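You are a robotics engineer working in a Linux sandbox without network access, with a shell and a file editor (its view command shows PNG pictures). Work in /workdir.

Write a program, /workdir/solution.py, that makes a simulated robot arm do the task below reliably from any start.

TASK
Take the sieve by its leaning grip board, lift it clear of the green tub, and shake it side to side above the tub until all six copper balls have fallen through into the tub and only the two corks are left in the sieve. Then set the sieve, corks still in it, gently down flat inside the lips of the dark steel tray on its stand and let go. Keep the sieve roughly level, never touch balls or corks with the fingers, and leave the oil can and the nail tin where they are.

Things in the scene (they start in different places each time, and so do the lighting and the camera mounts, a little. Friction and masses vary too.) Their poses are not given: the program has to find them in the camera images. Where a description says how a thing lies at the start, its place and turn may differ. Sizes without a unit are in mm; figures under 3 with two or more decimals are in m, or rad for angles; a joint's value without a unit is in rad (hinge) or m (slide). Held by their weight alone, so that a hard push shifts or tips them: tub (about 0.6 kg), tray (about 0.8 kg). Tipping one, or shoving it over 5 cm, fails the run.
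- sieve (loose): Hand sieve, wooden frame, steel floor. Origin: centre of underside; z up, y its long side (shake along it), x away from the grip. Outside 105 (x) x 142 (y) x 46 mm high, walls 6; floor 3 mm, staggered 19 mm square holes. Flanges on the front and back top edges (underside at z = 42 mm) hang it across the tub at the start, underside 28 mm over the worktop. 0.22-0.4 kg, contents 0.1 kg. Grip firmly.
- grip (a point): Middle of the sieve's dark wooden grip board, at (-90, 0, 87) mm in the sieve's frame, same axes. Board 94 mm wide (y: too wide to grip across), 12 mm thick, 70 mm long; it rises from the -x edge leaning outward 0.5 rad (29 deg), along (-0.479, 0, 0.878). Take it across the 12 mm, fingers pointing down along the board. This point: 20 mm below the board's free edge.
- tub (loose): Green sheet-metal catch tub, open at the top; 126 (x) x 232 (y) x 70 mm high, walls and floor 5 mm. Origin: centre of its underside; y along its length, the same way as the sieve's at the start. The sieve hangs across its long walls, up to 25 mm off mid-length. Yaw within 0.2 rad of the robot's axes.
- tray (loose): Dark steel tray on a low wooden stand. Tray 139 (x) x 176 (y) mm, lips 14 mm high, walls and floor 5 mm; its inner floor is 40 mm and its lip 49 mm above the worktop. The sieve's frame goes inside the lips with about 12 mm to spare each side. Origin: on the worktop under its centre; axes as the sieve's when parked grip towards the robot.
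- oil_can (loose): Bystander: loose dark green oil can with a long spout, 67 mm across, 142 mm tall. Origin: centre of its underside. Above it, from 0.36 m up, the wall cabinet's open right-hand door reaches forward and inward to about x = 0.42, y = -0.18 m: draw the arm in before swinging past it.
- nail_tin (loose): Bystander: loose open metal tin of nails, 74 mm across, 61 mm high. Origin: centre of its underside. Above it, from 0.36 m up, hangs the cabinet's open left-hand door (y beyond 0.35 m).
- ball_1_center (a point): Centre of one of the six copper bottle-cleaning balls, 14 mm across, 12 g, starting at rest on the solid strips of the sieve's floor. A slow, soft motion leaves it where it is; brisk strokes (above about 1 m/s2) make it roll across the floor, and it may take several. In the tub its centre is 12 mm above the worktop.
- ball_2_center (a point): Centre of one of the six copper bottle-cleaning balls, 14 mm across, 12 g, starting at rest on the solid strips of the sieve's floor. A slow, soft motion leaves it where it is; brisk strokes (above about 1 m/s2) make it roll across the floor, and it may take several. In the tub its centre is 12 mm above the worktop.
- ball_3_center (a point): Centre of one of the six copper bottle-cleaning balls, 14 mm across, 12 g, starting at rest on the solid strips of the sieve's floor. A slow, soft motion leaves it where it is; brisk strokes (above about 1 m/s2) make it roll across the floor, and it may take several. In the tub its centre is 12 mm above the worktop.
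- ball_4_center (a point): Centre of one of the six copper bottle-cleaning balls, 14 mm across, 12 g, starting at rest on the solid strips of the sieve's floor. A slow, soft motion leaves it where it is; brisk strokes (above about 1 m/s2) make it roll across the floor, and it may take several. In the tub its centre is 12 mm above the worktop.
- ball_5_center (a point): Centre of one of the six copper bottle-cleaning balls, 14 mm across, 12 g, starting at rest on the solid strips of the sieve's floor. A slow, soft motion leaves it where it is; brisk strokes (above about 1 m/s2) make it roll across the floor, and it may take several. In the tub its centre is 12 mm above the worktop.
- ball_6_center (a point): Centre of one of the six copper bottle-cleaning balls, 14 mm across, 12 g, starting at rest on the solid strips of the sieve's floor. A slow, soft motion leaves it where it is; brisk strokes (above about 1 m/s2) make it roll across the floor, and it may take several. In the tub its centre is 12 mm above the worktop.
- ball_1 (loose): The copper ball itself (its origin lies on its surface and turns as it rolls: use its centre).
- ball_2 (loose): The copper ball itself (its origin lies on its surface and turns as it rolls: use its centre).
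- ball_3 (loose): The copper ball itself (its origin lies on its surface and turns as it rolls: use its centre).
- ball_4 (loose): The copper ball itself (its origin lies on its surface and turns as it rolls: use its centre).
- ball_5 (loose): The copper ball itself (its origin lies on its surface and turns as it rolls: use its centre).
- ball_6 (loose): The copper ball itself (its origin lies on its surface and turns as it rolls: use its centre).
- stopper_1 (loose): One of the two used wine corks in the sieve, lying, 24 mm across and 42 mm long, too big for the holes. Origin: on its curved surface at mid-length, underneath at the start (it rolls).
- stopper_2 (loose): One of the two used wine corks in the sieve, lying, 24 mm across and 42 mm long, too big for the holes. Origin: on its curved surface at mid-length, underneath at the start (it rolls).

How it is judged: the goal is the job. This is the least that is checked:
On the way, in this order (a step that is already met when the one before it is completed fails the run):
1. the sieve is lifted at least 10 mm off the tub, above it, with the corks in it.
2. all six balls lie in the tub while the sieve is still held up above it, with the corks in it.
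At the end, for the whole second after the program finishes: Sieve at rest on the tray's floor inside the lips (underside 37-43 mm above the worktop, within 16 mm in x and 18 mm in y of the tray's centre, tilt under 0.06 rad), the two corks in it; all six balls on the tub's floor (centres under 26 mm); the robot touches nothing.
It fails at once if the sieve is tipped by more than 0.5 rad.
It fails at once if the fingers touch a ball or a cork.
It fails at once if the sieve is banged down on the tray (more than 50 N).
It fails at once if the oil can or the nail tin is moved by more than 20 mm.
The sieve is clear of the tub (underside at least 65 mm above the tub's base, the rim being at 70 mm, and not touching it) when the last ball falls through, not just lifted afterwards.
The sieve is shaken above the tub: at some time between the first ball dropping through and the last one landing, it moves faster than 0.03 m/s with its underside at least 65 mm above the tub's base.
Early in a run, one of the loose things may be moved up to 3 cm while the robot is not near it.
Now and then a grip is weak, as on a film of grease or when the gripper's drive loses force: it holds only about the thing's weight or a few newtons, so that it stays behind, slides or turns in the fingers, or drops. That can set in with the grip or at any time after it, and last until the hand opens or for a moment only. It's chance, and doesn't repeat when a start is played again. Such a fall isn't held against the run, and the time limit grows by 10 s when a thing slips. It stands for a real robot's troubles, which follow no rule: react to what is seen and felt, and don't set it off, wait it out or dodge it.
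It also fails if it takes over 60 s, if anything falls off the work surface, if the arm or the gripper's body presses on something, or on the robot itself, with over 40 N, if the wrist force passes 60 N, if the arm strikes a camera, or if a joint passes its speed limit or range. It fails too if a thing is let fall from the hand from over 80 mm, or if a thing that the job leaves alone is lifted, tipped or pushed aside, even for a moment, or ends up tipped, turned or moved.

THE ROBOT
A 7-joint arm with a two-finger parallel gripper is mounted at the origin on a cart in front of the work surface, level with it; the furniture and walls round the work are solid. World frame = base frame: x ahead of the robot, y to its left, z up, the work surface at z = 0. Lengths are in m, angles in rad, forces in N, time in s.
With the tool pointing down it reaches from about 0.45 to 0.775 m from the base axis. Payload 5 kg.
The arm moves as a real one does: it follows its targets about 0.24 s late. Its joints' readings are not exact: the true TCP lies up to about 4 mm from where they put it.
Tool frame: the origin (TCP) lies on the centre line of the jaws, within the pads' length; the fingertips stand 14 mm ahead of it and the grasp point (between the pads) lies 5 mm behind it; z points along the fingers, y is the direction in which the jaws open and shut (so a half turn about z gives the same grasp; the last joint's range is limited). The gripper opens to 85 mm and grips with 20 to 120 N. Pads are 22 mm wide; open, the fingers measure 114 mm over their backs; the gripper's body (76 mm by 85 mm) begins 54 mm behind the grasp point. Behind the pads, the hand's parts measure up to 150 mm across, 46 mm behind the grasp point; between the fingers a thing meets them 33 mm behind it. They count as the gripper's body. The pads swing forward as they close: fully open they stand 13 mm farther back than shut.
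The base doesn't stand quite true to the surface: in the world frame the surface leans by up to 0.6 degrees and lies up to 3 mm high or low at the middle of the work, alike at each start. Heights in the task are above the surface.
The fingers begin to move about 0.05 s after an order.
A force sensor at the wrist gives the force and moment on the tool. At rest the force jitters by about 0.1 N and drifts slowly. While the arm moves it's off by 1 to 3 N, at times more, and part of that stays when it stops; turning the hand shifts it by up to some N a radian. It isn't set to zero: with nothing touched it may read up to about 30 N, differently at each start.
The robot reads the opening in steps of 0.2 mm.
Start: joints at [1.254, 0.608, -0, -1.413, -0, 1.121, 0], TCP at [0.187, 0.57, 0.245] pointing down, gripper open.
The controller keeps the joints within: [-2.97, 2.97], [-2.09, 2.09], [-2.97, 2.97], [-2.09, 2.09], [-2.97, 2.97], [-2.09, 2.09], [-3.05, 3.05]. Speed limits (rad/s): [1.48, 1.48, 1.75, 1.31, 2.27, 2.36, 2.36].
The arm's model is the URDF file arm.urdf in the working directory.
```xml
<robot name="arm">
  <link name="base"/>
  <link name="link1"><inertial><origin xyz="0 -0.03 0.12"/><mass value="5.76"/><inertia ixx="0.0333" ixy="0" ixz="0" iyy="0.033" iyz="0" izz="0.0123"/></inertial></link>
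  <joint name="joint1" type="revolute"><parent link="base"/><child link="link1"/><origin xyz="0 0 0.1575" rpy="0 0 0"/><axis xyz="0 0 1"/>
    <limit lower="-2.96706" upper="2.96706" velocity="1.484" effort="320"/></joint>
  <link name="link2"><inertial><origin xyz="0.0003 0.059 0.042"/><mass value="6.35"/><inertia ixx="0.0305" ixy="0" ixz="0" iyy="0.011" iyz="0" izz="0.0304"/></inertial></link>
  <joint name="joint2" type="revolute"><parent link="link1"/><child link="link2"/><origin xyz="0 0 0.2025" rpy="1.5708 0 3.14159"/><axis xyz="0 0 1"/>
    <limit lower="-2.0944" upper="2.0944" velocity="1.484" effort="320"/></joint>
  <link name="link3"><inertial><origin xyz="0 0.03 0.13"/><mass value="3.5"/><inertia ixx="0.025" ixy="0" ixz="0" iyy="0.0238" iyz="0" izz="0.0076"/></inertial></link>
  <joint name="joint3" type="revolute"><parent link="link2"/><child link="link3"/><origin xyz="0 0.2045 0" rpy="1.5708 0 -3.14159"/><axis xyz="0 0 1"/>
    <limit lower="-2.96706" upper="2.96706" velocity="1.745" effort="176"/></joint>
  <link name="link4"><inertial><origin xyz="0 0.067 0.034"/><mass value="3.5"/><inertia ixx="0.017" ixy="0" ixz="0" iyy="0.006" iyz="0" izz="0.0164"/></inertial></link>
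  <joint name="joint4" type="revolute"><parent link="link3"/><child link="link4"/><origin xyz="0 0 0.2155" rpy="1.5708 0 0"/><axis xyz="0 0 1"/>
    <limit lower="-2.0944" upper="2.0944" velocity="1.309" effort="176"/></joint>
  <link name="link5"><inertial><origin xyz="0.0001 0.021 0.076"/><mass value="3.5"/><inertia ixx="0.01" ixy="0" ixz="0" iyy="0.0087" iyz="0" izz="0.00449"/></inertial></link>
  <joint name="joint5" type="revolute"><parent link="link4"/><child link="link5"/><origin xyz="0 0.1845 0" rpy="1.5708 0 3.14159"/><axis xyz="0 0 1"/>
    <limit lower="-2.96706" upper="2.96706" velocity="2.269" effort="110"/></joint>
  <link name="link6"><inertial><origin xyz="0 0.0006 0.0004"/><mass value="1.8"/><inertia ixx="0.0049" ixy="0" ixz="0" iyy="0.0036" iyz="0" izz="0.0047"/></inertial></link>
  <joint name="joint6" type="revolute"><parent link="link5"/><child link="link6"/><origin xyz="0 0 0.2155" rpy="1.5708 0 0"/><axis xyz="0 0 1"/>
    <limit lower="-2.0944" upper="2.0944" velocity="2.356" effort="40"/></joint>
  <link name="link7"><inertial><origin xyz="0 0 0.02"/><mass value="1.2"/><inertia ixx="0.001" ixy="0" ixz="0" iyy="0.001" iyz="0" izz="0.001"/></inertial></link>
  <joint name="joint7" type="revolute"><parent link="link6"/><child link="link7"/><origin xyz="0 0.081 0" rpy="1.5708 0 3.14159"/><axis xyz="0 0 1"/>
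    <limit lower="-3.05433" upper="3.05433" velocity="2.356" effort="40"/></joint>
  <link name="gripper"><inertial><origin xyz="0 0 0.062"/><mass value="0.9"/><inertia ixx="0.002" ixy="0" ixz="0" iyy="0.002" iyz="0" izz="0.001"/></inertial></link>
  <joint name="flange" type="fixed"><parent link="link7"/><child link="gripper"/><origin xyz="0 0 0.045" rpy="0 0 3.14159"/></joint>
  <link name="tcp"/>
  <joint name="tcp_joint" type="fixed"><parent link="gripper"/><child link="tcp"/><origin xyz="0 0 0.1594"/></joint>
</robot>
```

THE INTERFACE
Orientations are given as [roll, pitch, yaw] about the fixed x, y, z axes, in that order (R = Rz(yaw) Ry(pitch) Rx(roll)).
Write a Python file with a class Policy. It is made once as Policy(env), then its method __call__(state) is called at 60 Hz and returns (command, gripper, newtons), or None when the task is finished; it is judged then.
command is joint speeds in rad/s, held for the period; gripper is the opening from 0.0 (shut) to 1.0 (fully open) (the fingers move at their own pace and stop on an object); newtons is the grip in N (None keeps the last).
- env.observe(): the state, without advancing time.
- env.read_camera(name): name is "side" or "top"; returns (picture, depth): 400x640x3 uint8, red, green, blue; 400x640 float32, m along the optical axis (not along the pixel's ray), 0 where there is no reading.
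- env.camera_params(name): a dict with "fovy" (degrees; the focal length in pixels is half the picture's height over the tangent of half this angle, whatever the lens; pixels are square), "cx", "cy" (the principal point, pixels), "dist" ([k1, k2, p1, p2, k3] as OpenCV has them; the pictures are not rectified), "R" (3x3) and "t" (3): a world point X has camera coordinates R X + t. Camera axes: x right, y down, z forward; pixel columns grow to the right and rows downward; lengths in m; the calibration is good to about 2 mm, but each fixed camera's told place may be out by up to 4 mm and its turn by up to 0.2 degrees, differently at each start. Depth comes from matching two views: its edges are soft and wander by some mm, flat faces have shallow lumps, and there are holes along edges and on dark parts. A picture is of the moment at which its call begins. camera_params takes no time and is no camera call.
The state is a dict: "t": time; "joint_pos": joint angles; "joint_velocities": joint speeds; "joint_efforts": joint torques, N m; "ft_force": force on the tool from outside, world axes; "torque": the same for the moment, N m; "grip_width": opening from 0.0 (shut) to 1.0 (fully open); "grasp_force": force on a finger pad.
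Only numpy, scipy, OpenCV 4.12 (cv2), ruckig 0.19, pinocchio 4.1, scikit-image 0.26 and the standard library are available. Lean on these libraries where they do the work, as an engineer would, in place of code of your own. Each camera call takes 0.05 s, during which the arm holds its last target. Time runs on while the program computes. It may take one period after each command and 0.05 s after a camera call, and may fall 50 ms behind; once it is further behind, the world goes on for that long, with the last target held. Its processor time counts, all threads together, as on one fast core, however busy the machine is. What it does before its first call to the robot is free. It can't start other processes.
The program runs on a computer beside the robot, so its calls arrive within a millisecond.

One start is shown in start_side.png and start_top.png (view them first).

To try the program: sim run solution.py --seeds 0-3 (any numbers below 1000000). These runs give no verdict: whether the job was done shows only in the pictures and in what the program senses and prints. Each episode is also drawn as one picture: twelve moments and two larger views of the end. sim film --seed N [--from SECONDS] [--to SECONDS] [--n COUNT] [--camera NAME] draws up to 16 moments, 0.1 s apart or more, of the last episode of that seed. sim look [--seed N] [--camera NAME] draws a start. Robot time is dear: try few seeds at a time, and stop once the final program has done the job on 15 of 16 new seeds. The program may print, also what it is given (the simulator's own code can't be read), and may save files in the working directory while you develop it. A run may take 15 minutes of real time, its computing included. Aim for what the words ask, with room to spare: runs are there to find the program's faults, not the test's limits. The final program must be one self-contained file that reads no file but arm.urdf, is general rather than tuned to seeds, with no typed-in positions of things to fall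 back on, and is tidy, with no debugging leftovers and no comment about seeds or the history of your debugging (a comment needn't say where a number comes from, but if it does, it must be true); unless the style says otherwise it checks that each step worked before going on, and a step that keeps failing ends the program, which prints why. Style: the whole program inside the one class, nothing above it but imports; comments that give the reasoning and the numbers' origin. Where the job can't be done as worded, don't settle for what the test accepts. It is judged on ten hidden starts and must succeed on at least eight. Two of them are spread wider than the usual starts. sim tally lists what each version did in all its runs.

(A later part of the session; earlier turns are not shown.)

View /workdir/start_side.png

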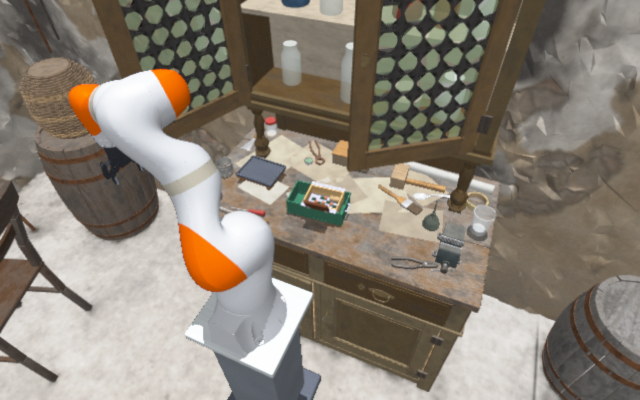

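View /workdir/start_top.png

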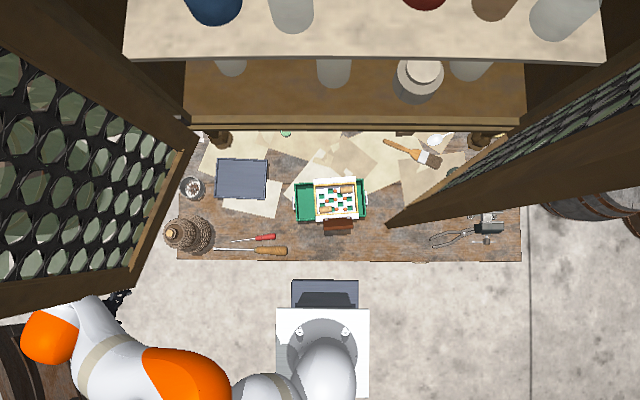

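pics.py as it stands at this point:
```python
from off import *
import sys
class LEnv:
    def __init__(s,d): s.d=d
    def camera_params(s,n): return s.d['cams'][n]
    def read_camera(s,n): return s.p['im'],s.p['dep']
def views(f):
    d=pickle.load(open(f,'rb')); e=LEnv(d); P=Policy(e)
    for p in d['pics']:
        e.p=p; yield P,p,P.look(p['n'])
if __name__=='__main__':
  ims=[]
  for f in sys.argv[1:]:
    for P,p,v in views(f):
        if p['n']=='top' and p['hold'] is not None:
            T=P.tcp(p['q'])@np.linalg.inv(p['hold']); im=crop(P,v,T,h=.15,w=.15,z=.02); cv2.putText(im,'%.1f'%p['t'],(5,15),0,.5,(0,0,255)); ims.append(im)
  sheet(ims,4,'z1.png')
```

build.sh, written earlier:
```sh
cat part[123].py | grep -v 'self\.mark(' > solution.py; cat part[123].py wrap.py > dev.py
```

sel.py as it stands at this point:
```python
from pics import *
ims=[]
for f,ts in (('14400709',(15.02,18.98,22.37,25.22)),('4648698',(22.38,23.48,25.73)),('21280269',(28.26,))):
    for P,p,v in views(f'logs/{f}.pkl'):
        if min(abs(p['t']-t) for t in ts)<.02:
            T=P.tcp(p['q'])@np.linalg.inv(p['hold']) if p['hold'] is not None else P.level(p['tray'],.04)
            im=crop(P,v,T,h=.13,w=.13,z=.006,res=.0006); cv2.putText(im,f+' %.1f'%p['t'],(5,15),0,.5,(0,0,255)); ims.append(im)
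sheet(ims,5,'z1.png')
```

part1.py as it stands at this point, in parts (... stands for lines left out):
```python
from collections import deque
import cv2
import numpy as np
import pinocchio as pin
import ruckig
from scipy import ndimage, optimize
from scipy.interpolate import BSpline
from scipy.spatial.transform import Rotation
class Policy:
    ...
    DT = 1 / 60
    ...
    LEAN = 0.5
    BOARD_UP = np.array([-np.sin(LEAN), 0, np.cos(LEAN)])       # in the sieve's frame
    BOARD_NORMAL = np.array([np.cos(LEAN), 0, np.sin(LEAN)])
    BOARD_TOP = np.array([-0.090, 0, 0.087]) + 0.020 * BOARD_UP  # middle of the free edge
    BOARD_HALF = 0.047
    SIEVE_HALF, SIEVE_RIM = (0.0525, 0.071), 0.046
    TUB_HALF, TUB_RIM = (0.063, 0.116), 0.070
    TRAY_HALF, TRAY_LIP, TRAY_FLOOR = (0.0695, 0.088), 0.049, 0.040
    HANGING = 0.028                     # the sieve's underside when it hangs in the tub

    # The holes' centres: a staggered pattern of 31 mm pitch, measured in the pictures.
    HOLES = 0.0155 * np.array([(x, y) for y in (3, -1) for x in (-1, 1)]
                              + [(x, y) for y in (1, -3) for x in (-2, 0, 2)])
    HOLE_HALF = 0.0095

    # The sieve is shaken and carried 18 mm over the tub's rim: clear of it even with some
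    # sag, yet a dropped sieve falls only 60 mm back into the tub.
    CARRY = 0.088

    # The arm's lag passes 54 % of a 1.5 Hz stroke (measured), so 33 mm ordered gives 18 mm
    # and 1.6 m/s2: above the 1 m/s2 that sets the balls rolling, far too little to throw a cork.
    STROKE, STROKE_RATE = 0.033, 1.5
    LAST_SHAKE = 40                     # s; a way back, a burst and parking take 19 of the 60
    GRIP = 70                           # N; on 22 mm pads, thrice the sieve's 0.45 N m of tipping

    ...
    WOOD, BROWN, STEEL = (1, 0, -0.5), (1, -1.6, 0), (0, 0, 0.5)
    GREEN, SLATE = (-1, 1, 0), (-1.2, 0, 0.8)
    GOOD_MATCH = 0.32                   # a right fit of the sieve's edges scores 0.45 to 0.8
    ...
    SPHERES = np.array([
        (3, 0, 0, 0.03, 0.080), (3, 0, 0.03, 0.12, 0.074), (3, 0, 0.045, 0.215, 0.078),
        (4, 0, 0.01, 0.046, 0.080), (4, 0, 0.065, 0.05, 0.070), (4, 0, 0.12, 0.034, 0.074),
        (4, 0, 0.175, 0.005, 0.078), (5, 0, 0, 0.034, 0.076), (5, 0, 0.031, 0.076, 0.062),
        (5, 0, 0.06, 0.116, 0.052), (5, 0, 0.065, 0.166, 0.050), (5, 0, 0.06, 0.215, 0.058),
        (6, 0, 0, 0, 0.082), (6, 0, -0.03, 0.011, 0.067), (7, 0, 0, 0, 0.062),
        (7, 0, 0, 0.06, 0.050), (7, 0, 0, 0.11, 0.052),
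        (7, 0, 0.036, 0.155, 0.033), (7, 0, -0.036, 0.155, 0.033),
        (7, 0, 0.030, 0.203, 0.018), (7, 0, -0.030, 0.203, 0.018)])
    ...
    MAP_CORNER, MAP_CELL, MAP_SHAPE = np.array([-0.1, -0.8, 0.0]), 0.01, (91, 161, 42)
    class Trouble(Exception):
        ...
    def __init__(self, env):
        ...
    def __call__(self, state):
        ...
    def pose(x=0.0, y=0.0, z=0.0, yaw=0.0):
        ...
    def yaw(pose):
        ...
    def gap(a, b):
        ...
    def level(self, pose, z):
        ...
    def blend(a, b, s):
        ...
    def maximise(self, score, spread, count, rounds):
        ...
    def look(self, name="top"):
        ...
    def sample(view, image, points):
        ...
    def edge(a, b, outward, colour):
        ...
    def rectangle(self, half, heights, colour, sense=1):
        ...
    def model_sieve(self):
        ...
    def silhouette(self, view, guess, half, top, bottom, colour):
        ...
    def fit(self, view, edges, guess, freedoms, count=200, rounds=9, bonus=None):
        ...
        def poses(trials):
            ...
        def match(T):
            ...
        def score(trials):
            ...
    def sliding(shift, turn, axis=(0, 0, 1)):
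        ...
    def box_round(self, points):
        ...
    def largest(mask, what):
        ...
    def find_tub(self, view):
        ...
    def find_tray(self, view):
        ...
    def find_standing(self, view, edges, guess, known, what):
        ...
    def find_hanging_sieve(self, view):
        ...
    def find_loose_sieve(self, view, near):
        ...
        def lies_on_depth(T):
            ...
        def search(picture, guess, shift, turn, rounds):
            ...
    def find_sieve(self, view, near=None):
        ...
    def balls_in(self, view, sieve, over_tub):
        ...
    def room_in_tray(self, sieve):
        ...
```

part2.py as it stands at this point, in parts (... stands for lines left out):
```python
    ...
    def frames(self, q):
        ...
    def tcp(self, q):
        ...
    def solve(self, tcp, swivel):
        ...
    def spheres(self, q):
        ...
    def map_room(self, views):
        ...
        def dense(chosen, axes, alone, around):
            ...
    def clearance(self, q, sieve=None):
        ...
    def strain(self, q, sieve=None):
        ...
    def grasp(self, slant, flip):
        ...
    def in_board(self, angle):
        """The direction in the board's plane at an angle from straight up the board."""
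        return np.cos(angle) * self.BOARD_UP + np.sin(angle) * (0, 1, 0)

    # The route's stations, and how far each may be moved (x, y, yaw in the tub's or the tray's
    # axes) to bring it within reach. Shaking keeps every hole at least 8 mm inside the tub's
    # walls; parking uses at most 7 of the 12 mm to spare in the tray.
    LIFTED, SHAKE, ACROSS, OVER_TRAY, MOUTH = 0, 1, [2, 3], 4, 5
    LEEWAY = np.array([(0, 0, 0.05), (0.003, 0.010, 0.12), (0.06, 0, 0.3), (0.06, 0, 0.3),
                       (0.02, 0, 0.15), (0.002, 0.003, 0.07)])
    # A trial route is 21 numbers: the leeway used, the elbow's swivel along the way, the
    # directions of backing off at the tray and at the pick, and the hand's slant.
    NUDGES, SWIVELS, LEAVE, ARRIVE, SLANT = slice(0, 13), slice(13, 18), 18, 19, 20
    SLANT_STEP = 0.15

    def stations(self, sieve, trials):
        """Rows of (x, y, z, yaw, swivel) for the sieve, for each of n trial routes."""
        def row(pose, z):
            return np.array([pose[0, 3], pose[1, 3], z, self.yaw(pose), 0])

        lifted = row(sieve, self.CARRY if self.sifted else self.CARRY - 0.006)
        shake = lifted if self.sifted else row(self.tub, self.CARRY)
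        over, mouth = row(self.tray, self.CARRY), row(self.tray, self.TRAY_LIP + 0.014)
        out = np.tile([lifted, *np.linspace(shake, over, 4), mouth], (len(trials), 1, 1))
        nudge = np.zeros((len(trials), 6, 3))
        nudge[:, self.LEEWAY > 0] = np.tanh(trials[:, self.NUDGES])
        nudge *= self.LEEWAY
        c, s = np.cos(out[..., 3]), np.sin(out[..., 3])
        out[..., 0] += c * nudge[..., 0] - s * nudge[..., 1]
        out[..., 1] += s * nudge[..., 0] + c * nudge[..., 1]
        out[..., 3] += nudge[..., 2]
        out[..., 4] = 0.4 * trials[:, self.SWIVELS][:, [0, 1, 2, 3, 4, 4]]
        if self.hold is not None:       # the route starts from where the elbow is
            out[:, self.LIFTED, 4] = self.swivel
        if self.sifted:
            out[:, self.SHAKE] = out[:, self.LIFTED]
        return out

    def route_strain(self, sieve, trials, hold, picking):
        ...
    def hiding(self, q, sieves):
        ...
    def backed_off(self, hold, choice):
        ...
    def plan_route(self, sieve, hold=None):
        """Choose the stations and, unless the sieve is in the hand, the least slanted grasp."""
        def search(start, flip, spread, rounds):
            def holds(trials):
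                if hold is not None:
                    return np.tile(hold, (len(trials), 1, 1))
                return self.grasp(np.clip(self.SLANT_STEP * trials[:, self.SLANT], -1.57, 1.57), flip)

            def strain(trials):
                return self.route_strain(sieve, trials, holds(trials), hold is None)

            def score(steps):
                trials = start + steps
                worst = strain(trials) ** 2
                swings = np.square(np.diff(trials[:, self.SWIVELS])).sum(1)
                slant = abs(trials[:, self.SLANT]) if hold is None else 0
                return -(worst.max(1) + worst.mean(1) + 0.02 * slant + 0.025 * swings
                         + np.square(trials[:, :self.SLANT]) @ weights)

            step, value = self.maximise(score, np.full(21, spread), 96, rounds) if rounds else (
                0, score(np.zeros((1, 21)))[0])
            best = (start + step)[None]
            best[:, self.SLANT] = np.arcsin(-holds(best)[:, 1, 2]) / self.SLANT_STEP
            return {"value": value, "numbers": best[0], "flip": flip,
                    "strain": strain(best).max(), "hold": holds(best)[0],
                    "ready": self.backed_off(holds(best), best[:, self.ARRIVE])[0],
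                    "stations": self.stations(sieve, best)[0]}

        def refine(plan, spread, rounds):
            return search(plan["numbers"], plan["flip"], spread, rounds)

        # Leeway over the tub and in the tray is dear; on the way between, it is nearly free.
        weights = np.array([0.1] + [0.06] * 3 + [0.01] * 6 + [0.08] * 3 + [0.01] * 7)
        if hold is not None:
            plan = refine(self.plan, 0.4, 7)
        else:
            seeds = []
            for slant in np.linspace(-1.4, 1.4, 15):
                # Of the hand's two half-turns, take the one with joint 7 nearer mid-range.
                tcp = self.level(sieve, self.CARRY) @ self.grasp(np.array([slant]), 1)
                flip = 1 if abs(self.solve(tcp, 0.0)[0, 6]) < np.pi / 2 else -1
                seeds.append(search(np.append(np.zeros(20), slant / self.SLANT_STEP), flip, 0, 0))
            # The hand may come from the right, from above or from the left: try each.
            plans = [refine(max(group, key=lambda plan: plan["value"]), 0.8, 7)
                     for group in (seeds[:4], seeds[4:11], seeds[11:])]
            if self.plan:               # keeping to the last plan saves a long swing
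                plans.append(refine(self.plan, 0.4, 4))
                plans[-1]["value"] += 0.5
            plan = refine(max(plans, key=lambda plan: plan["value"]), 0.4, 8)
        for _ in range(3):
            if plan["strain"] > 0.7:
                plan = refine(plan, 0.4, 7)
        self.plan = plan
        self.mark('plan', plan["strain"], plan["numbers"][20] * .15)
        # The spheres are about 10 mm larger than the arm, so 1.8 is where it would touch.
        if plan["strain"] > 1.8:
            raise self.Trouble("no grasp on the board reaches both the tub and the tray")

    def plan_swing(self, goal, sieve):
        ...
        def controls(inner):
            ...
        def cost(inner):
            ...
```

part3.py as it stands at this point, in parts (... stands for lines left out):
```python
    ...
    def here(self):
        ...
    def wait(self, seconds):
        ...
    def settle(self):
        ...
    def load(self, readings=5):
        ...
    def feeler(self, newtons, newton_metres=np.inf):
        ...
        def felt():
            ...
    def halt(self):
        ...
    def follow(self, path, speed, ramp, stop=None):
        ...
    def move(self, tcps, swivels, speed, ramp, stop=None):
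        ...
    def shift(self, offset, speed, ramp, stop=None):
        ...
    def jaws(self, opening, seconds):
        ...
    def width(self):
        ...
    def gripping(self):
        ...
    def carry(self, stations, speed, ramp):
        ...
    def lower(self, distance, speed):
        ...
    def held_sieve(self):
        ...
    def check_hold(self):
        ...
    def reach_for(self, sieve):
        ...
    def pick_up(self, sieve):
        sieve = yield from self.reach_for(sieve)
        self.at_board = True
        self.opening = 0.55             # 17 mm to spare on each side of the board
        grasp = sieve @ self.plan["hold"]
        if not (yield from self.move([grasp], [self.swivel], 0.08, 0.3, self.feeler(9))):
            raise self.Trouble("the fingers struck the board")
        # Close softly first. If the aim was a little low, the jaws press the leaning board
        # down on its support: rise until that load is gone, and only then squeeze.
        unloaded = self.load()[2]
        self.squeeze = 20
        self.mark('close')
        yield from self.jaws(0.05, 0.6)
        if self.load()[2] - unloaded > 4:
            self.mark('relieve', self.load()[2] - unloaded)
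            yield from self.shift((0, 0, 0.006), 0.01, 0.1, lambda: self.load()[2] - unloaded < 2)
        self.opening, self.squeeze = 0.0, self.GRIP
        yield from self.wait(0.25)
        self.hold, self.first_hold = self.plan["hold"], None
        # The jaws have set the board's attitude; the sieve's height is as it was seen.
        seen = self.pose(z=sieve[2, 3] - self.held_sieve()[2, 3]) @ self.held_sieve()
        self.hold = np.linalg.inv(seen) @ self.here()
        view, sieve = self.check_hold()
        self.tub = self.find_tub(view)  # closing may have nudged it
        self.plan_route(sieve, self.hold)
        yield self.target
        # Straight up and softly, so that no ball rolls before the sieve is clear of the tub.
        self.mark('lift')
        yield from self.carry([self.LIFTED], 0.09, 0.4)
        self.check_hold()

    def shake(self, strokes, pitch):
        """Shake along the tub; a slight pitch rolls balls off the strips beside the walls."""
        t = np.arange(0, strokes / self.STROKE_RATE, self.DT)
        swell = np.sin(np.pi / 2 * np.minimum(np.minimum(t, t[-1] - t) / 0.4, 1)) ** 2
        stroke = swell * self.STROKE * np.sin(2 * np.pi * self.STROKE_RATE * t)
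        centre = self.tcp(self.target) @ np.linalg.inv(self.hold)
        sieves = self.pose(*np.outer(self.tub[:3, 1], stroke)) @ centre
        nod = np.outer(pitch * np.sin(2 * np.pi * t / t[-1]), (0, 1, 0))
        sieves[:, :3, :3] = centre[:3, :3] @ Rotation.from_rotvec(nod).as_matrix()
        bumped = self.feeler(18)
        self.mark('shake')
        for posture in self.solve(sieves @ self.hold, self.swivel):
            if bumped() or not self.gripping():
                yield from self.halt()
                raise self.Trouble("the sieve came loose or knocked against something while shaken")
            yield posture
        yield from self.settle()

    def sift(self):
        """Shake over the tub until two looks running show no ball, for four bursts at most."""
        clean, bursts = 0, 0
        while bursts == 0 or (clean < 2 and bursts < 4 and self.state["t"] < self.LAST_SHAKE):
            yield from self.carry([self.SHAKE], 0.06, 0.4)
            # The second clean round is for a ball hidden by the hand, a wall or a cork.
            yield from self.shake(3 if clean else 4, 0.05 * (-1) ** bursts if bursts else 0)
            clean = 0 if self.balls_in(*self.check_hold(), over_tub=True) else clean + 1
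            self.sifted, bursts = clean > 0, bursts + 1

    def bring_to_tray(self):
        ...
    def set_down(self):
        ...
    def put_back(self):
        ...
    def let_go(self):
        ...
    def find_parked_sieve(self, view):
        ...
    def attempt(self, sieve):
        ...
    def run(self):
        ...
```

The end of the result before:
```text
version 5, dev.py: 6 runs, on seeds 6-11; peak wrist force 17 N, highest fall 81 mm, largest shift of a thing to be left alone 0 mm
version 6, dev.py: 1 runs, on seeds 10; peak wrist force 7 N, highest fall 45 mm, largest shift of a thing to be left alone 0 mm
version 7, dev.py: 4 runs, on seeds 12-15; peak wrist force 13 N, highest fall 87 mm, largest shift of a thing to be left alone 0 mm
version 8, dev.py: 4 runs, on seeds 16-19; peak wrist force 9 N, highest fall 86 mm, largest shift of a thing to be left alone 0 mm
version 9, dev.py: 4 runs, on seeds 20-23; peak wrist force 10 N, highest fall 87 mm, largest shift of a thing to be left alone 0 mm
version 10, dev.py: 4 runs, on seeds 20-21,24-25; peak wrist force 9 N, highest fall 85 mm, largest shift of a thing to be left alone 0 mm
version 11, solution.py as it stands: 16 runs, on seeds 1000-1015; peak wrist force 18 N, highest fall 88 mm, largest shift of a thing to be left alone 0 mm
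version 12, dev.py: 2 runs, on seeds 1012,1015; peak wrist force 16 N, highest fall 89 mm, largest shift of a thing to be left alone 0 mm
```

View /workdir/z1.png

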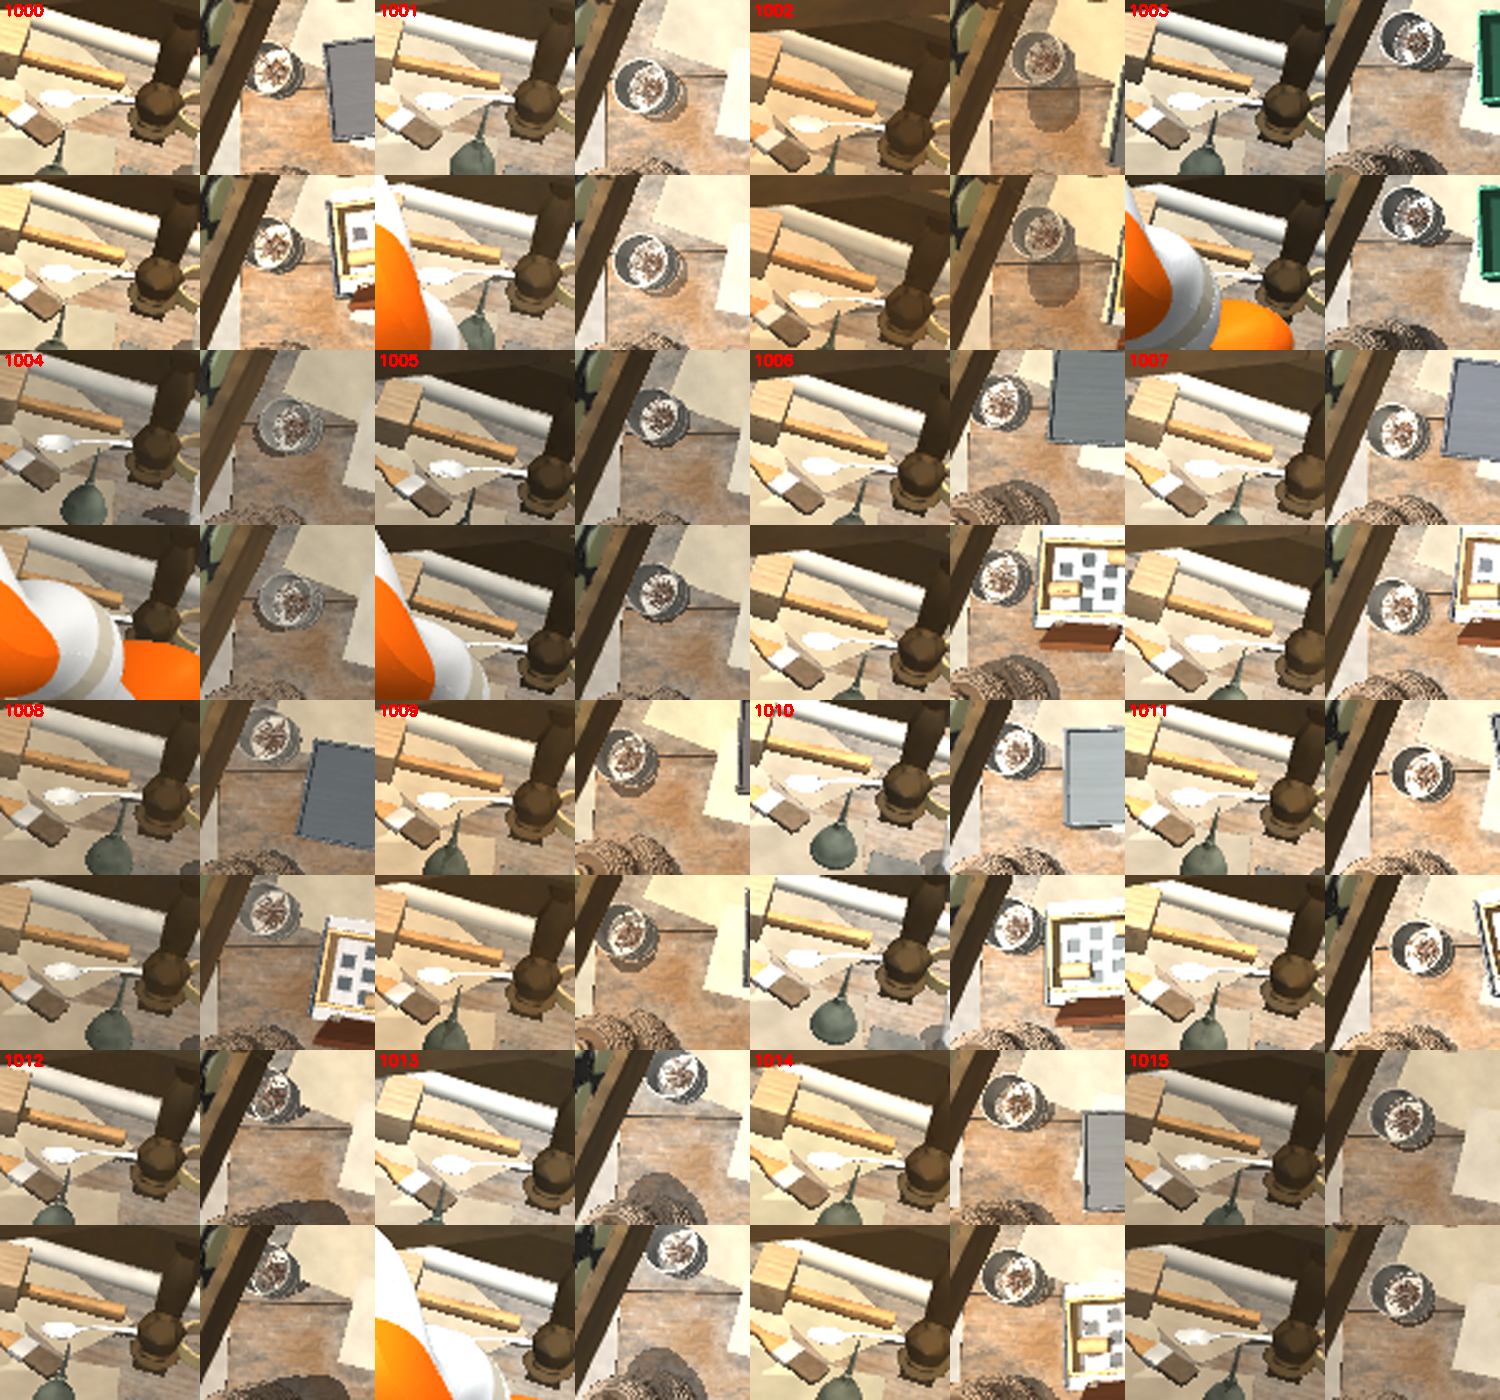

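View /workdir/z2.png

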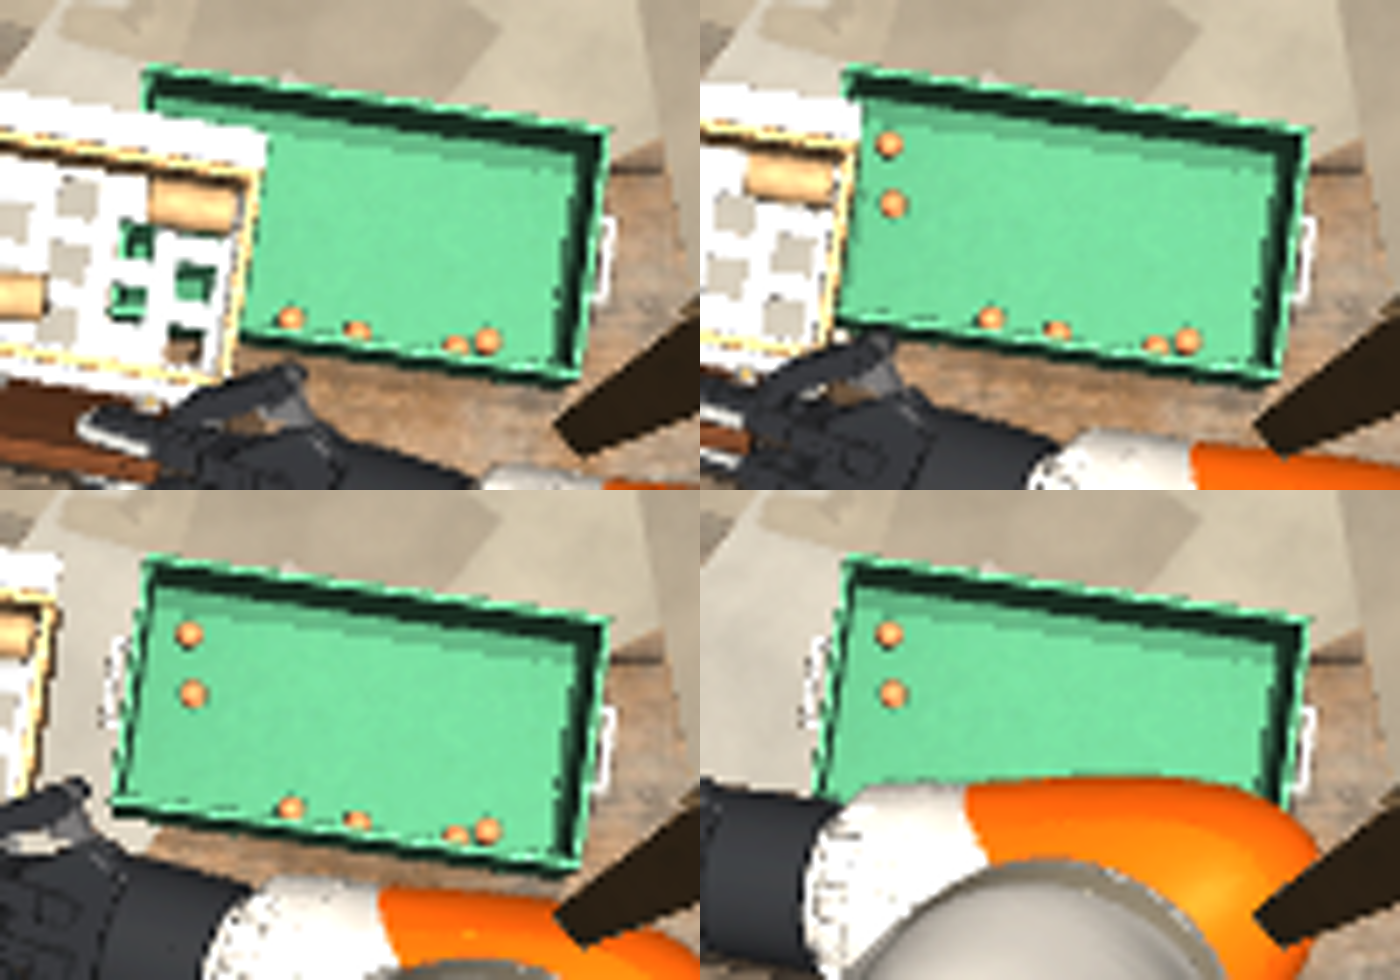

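```bash
cd /workdir; sim tally; sim tally --help; cat > sel.py <<'E'
from pics import *
ims=[]
for f in ('60636667',):
    for P,p,v in views(f'logs/{f}.pkl'):
        if p['hold'] is not None:
            T=P.tcp(p['q'])@np.linalg.inv(p['hold'])
            im=crop(P,v,T,h=.09,w=.13,z=.006,res=.0006); cv2.putText(im,f+' %.1f z=%.0f'%(p['t'],T[2,3]*1e3),(5,15),0,.5,(0,0,255)); ims.append(im)
sheet(ims,4,'z1.png')
E
python3 sel.py
```

View /workdir/z1.png

```text
version 1, probe.py: 6 runs, on seeds 0-5; peak wrist force 0 N, highest fall 0 mm, largest shift of a thing to be left alone 0 mm
version 2, probe.py: 20 runs, on seeds 6-25; peak wrist force 0 N, highest fall 0 mm, largest shift of a thing to be left alone 0 mm
version 3, dev.py: 2 runs, on seeds 0-1; peak wrist force 20 N, highest fall 84 mm, largest shift of a thing to be left alone 0 mm
version 4, dev.py: 4 runs, on seeds 2-5; peak wrist force 9 N, highest fall 76 mm, largest shift of a thing to be left alone 0 mm
version 5, dev.py: 6 runs, on seeds 6-11; peak wrist force 17 N, highest fall 81 mm, largest shift of a thing to be left alone 0 mm
version 6, dev.py: 1 runs, on seeds 10; peak wrist force 7 N, highest fall 45 mm, largest shift of a thing to be left alone 0 mm
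version 7, dev.py: 4 runs, on seeds 12-15; peak wrist force 13 N, highest fall 87 mm, largest shift of a thing to be left alone 0 mm
version 8, dev.py: 4 runs, on seeds 16-19; peak wrist force 9 N, highest fall 86 mm, largest shift of a thing to be left alone 0 mm
version 9, dev.py: 4 runs, on seeds 20-23; peak wrist force 10 N, highest fall 87 mm, largest shift of a thing to be left alone 0 mm
version 10, dev.py: 4 runs, on seeds 20-21,24-25; peak wrist force 9 N, highest fall 85 mm, largest shift of a thing to be left alone 0 mm
version 11, solution.py as it stands: 16 runs, on seeds 1000-1015; peak wrist force 18 N, highest fall 88 mm, largest shift of a thing to be left alone 0 mm
version 12, dev.py: 2 runs, on seeds 1012,1015; peak wrist force 16 N, highest fall 89 mm, largest shift of a thing to be left alone 0 mm
usage: sim tally [-h] [program]

positional arguments:
  program

options:
  -h, --help  show this help message and exit
```

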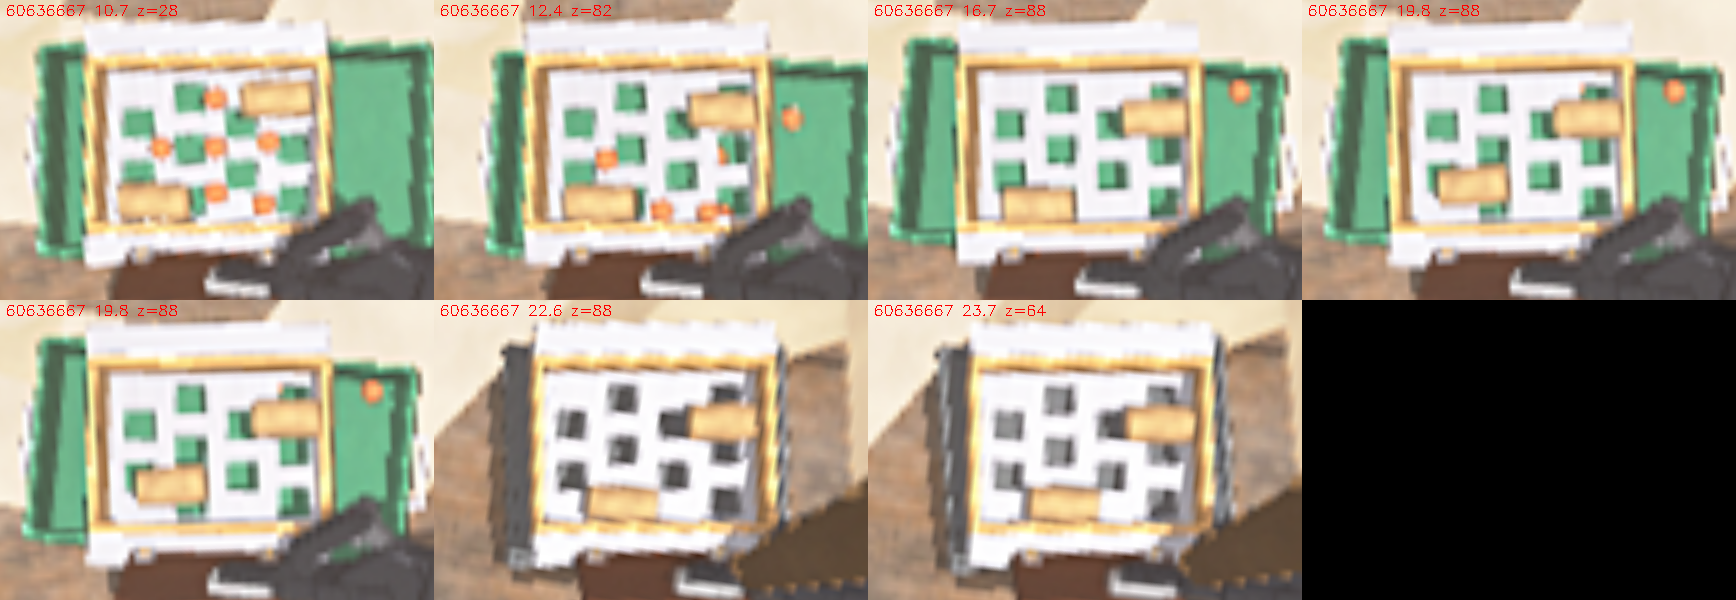

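```bash
cd /workdir; python3 - <<'E'
def rep(f,pairs):
    s=open(f).read()
    for a,b in pairs:
        assert a in s,a
        s=s.replace(a,b)
    open(f,'w').write(s)
rep('part1.py',[("""    # The sieve is shaken and carried 18 mm over the tub's rim: clear of it even with some
    # sag, yet a dropped sieve falls only 60 mm back into the tub.
    CARRY = 0.088
""","""    # Heights of the sieve's underside. It is shaken 8 mm over the tub's rim, so that the balls
    # fall 76 mm, within the 80 mm that a thing may fall. It is carried 18 mm over the rim.
    SIFTING, CARRY = 0.078, 0.088
""")])
rep('part2.py',[
("self.CARRY if self.sifted else self.CARRY - 0.006","self.CARRY if self.sifted else self.SIFTING"),
("""        shake = lifted if self.sifted else row(self.tub, self.CARRY)
""","""        shake = lifted if self.sifted else row(self.tub, self.SIFTING)
"""),
("""        nudge = np.zeros((len(trials), 6, 3))
""","""        out[:, self.ACROSS, 2] = self.CARRY
        nudge = np.zeros((len(trials), 6, 3))
"""),
("(0.003, 0.010, 0.12)","(0.002, 0.010, 0.12)"),
("""        # Leeway over the tub and in the tray is dear; on the way between, it is nearly free.
        weights = np.array([0.1] + [0.06] * 3 +""","""        # Leeway on the way across is nearly free. It is dear in the tray, and dearest over the
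        # tub, where a sieve that is kept square clears the walls even if it sags to the rim.
        weights = np.array([0.3, 0.2, 0.06, 1.5] +"""),
])
rep('part3.py',[
("""        # Close softly first. If the aim was a little low, the jaws press the leaning board
        # down on its support: rise until that load is gone, and only then squeeze.
""","""        # Close softly first. If the aim was a little off, the jaws press the leaning board down
        # or lift it: follow until it just rests again, so that its height is known, then squeeze.
"""),
("""lambda: self.load()[2] - unloaded < 2)
""","""lambda: self.load()[2] - unloaded < 2)
        elif self.load()[2] - unloaded < -1.5:
            self.mark('reseat', self.load()[2] - unloaded)
            yield from self.shift((0, 0, -0.006), 0.007, 0.1, lambda: self.load()[2] - unloaded > -1)
            self.mark('seated', self.here()[2, 3] - grasp[2, 3])
"""),
("0.05 * (-1) ** bursts if bursts else 0","0.035 * (-1) ** bursts if bursts else 0"),
])
rep('part3.py',[("        self.mark('shake')\n","        self.mark('shake', np.linalg.solve(self.tub, centre[:, 3]), self.yaw(centre) - self.yaw(self.tub))\n")])
E
sh build.sh; sim run dev.py --seeds 10,20,21,1012 | grep -v -E " (tub|tray|lift|off|hang|hold|ready|close|parked)\b" | tee o.txt; sim tally | tail -1
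cat > shk.py <<'E'
import pickle,sys,numpy as np,cv2
ims=[]
for f in sys.argv[1:]:
    d=pickle.load(open(f,'rb'));L=d['log']; t0=[t for t,m in d['marks'] if m=='close'][-1]; L=L[(L[:,0]>t0-.2)&(L[:,0]<t0+12)]; t=L[:,0]-t0
    im=np.full((220,1600,3),255,np.uint8)
    for col,k,y0,c in((15,8,50,(0,0,255)),(17,8,50,(255,0,0)),(18,45,160,(0,0,255)),(19,45,160,(0,160,0)),(20,45,160,(255,0,0))):
        cv2.polylines(im,[np.c_[(t+.2)*130,y0-(L[:,col]-L[0,col])*k].astype(np.int32)],False,c)
    cv2.putText(im,f,(1400,15),0,.4,(0,0,0)); ims.append(im)
cv2.imwrite('z2.png',np.vstack(ims))
E
python3 shk.py $(grep -o 'logs/[0-9]*.pkl' o.txt)
```

View /workdir/z2.png

```text
seed 10: ran (30.07 s, 2.93 s of it while the program computed)
  peaks (forces smoothed over 0.04 s; joint_speed as a share of its limit): {'wrist_N': 6.31, 'joint_speed': 0.7}
  printed:
    0.00 plan 0.9361 -1.4064
    5.69 plan 1.233 -1.3828
    10.09 creep 0.0 0.0
    10.09 plan 1.2515 -1.3827
    11.76 creep 0.0005 0.002
    13.04 shake [ 0.0002 -0.0059  0.078   1.    ] 0.045
    16.07 creep 0.0006 0.0327
    16.07 copper 26.9628
    16.94 shake [ 0.0002 -0.0059  0.078   1.    ] 0.045
    19.44 creep 0.0005 0.0309
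    19.44 copper 24.9209
    19.44 plan 1.5218 -1.4136
    19.87 carry
    22.68 creep 0.0008 0.0215
    22.68 copper 25.2291
    23.80 creep 0.001 0.0123
    23.80 mouth 0.0066
    26.87 down 0.0395
    28.72 copper 24.8579
    logs/58246382.pkl T=28.7
seed 20: ran (29.14 s, 2.08 s of it while the program computed)
  peaks (forces smoothed over 0.04 s; joint_speed as a share of its limit): {'wrist_N': 6.74, 'joint_speed': 0.7}
  printed:
    0.00 plan 0.5989 -1.193
    5.18 plan 0.5904 -1.1944
    9.74 creep 0.0 0.0
    9.74 plan 0.6313 -1.1882
    11.22 creep 0.0004 0.0025
    12.20 shake [0.0001 0.0035 0.078  1.    ] -0.0011
    15.20 creep 0.0008 0.0385
    15.20 copper 21.3659
    16.07 shake [0.0001 0.0035 0.078  1.    ] -0.0011
    18.55 creep 0.0007 0.0314
    18.55 copper 20.025
    18.55 plan 0.6041 -1.2196
    18.74 carry
    22.02 creep 0.0023 0.0313
    22.02 copper 20.0845
    23.21 creep 0.0026 0.0392
    23.21 mouth 0.0115
    25.91 down 0.043
    27.79 copper 20.9571
    logs/88850085.pkl T=27.8
seed 21: ran (30.52 s, 3.5 s of it while the program computed)
  peaks (forces smoothed over 0.04 s; joint_speed as a share of its limit): {'wrist_N': 5.41, 'joint_speed': 0.7}
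  printed:
    0.00 plan 1.0218 -1.5043
    4.88 plan 1.0246 -1.486
    9.78 creep 0.0 0.0
    9.78 plan 1.0109 -1.4821
    11.61 creep 0.0007 0.0009
    12.72 shake [0.0005 0.0032 0.078  1.    ] 0.0217
    15.76 creep 0.0005 0.0156
    15.76 copper 32.0287
    16.48 shake [0.0005 0.0032 0.078  1.    ] 0.0217
    18.91 creep 0.0006 0.0197
    18.91 copper 30.5401
    18.91 plan 1.0149 -1.5018
    19.25 carry
    23.25 creep 0.0023 0.0524
    23.25 copper 23.7959
    24.53 creep 0.0024 0.0603
    24.53 mouth 0.0095
    27.33 down 0.0421
    29.17 copper 21.7428
    logs/56969189.pkl T=29.2
seed 1012: ran (25.77 s, 1.48 s of it while the program computed)
  peaks (forces smoothed over 0.04 s; joint_speed as a share of its limit): {'wrist_N': 14.93, 'joint_speed': 0.68}
  printed:
    0.00 plan 0.585 0.7241
    6.28 reseat -3.5023
    6.84 seated -0.0005
    7.09 creep 0.0 0.0
    7.09 plan 0.4643 0.7266
    8.70 creep 0.0016 0.0395
    9.98 shake [0.0001 0.0024 0.078  1.    ] -0.012
    12.98 creep 0.0021 0.0582
    12.98 copper 19.97
    13.73 shake [0.0001 0.0024 0.078  1.    ] -0.012
    16.27 creep 0.0014 0.0667
    16.27 copper 19.2533
    16.27 plan 0.2203 0.7932
    16.47 carry
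    18.82 creep 0.0013 0.059
    18.82 copper 18.8391
    19.93 creep 0.0013 0.0608
    19.93 mouth 0.008
    22.53 down 0.0444
    24.42 copper 19.8747
    logs/58220709.pkl T=24.4
seed 10 drawn, picture: /workdir/pics/film_77_10.png
seed 20 drawn, picture: /workdir/pics/film_77_20.png
seed 21 drawn, picture: /workdir/pics/film_77_21.png
seed 1012 drawn, picture: /workdir/pics/film_77_1012.png
4 run
The program as it stands hasn't run.
```

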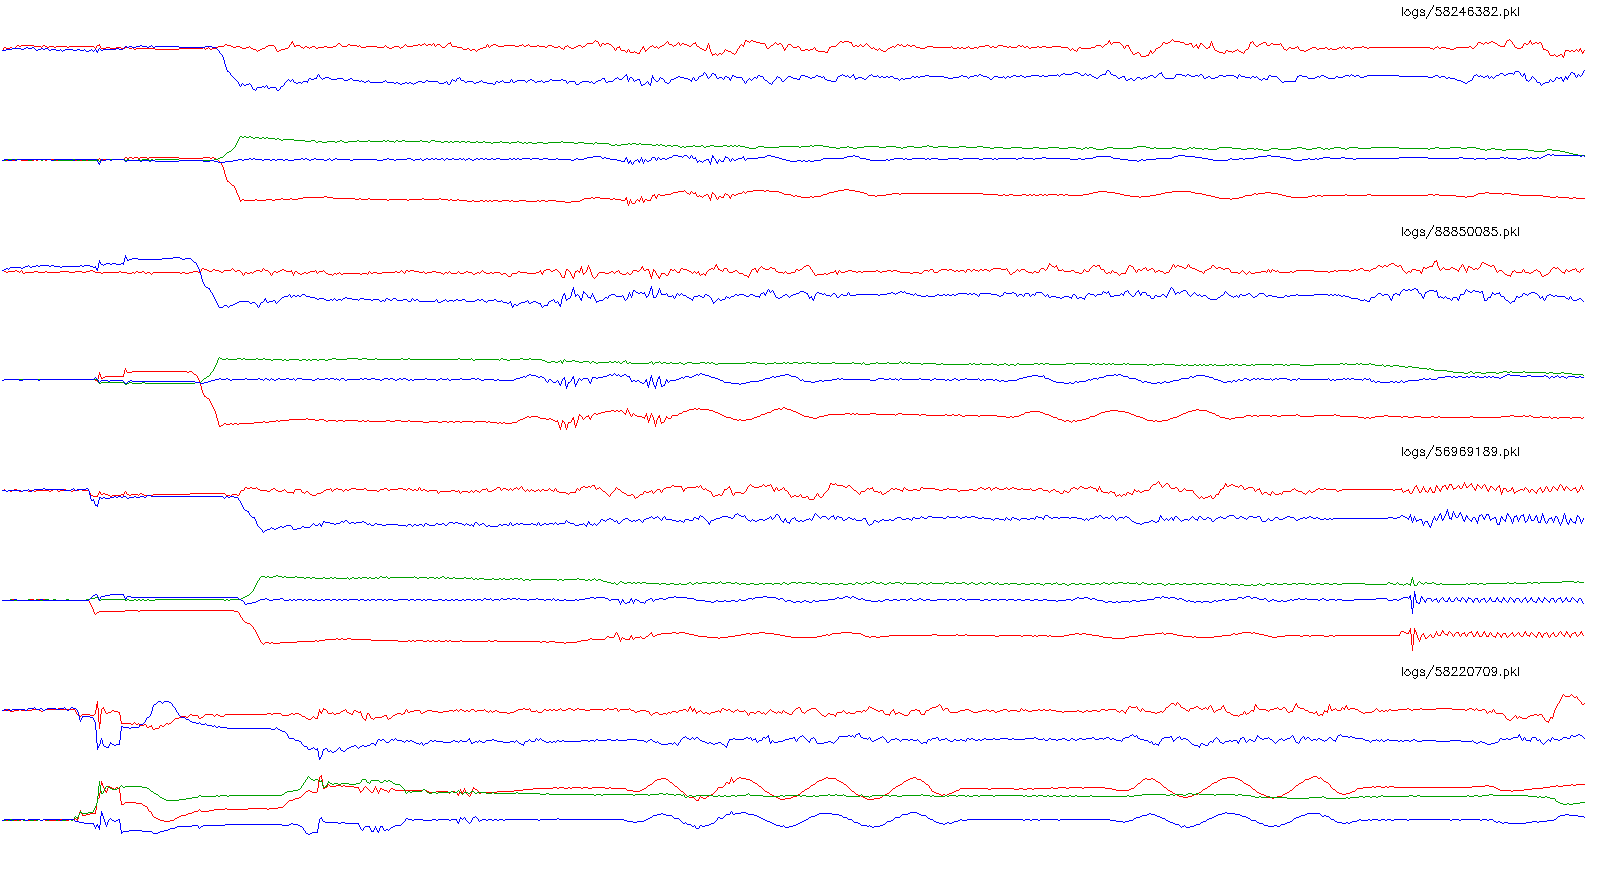

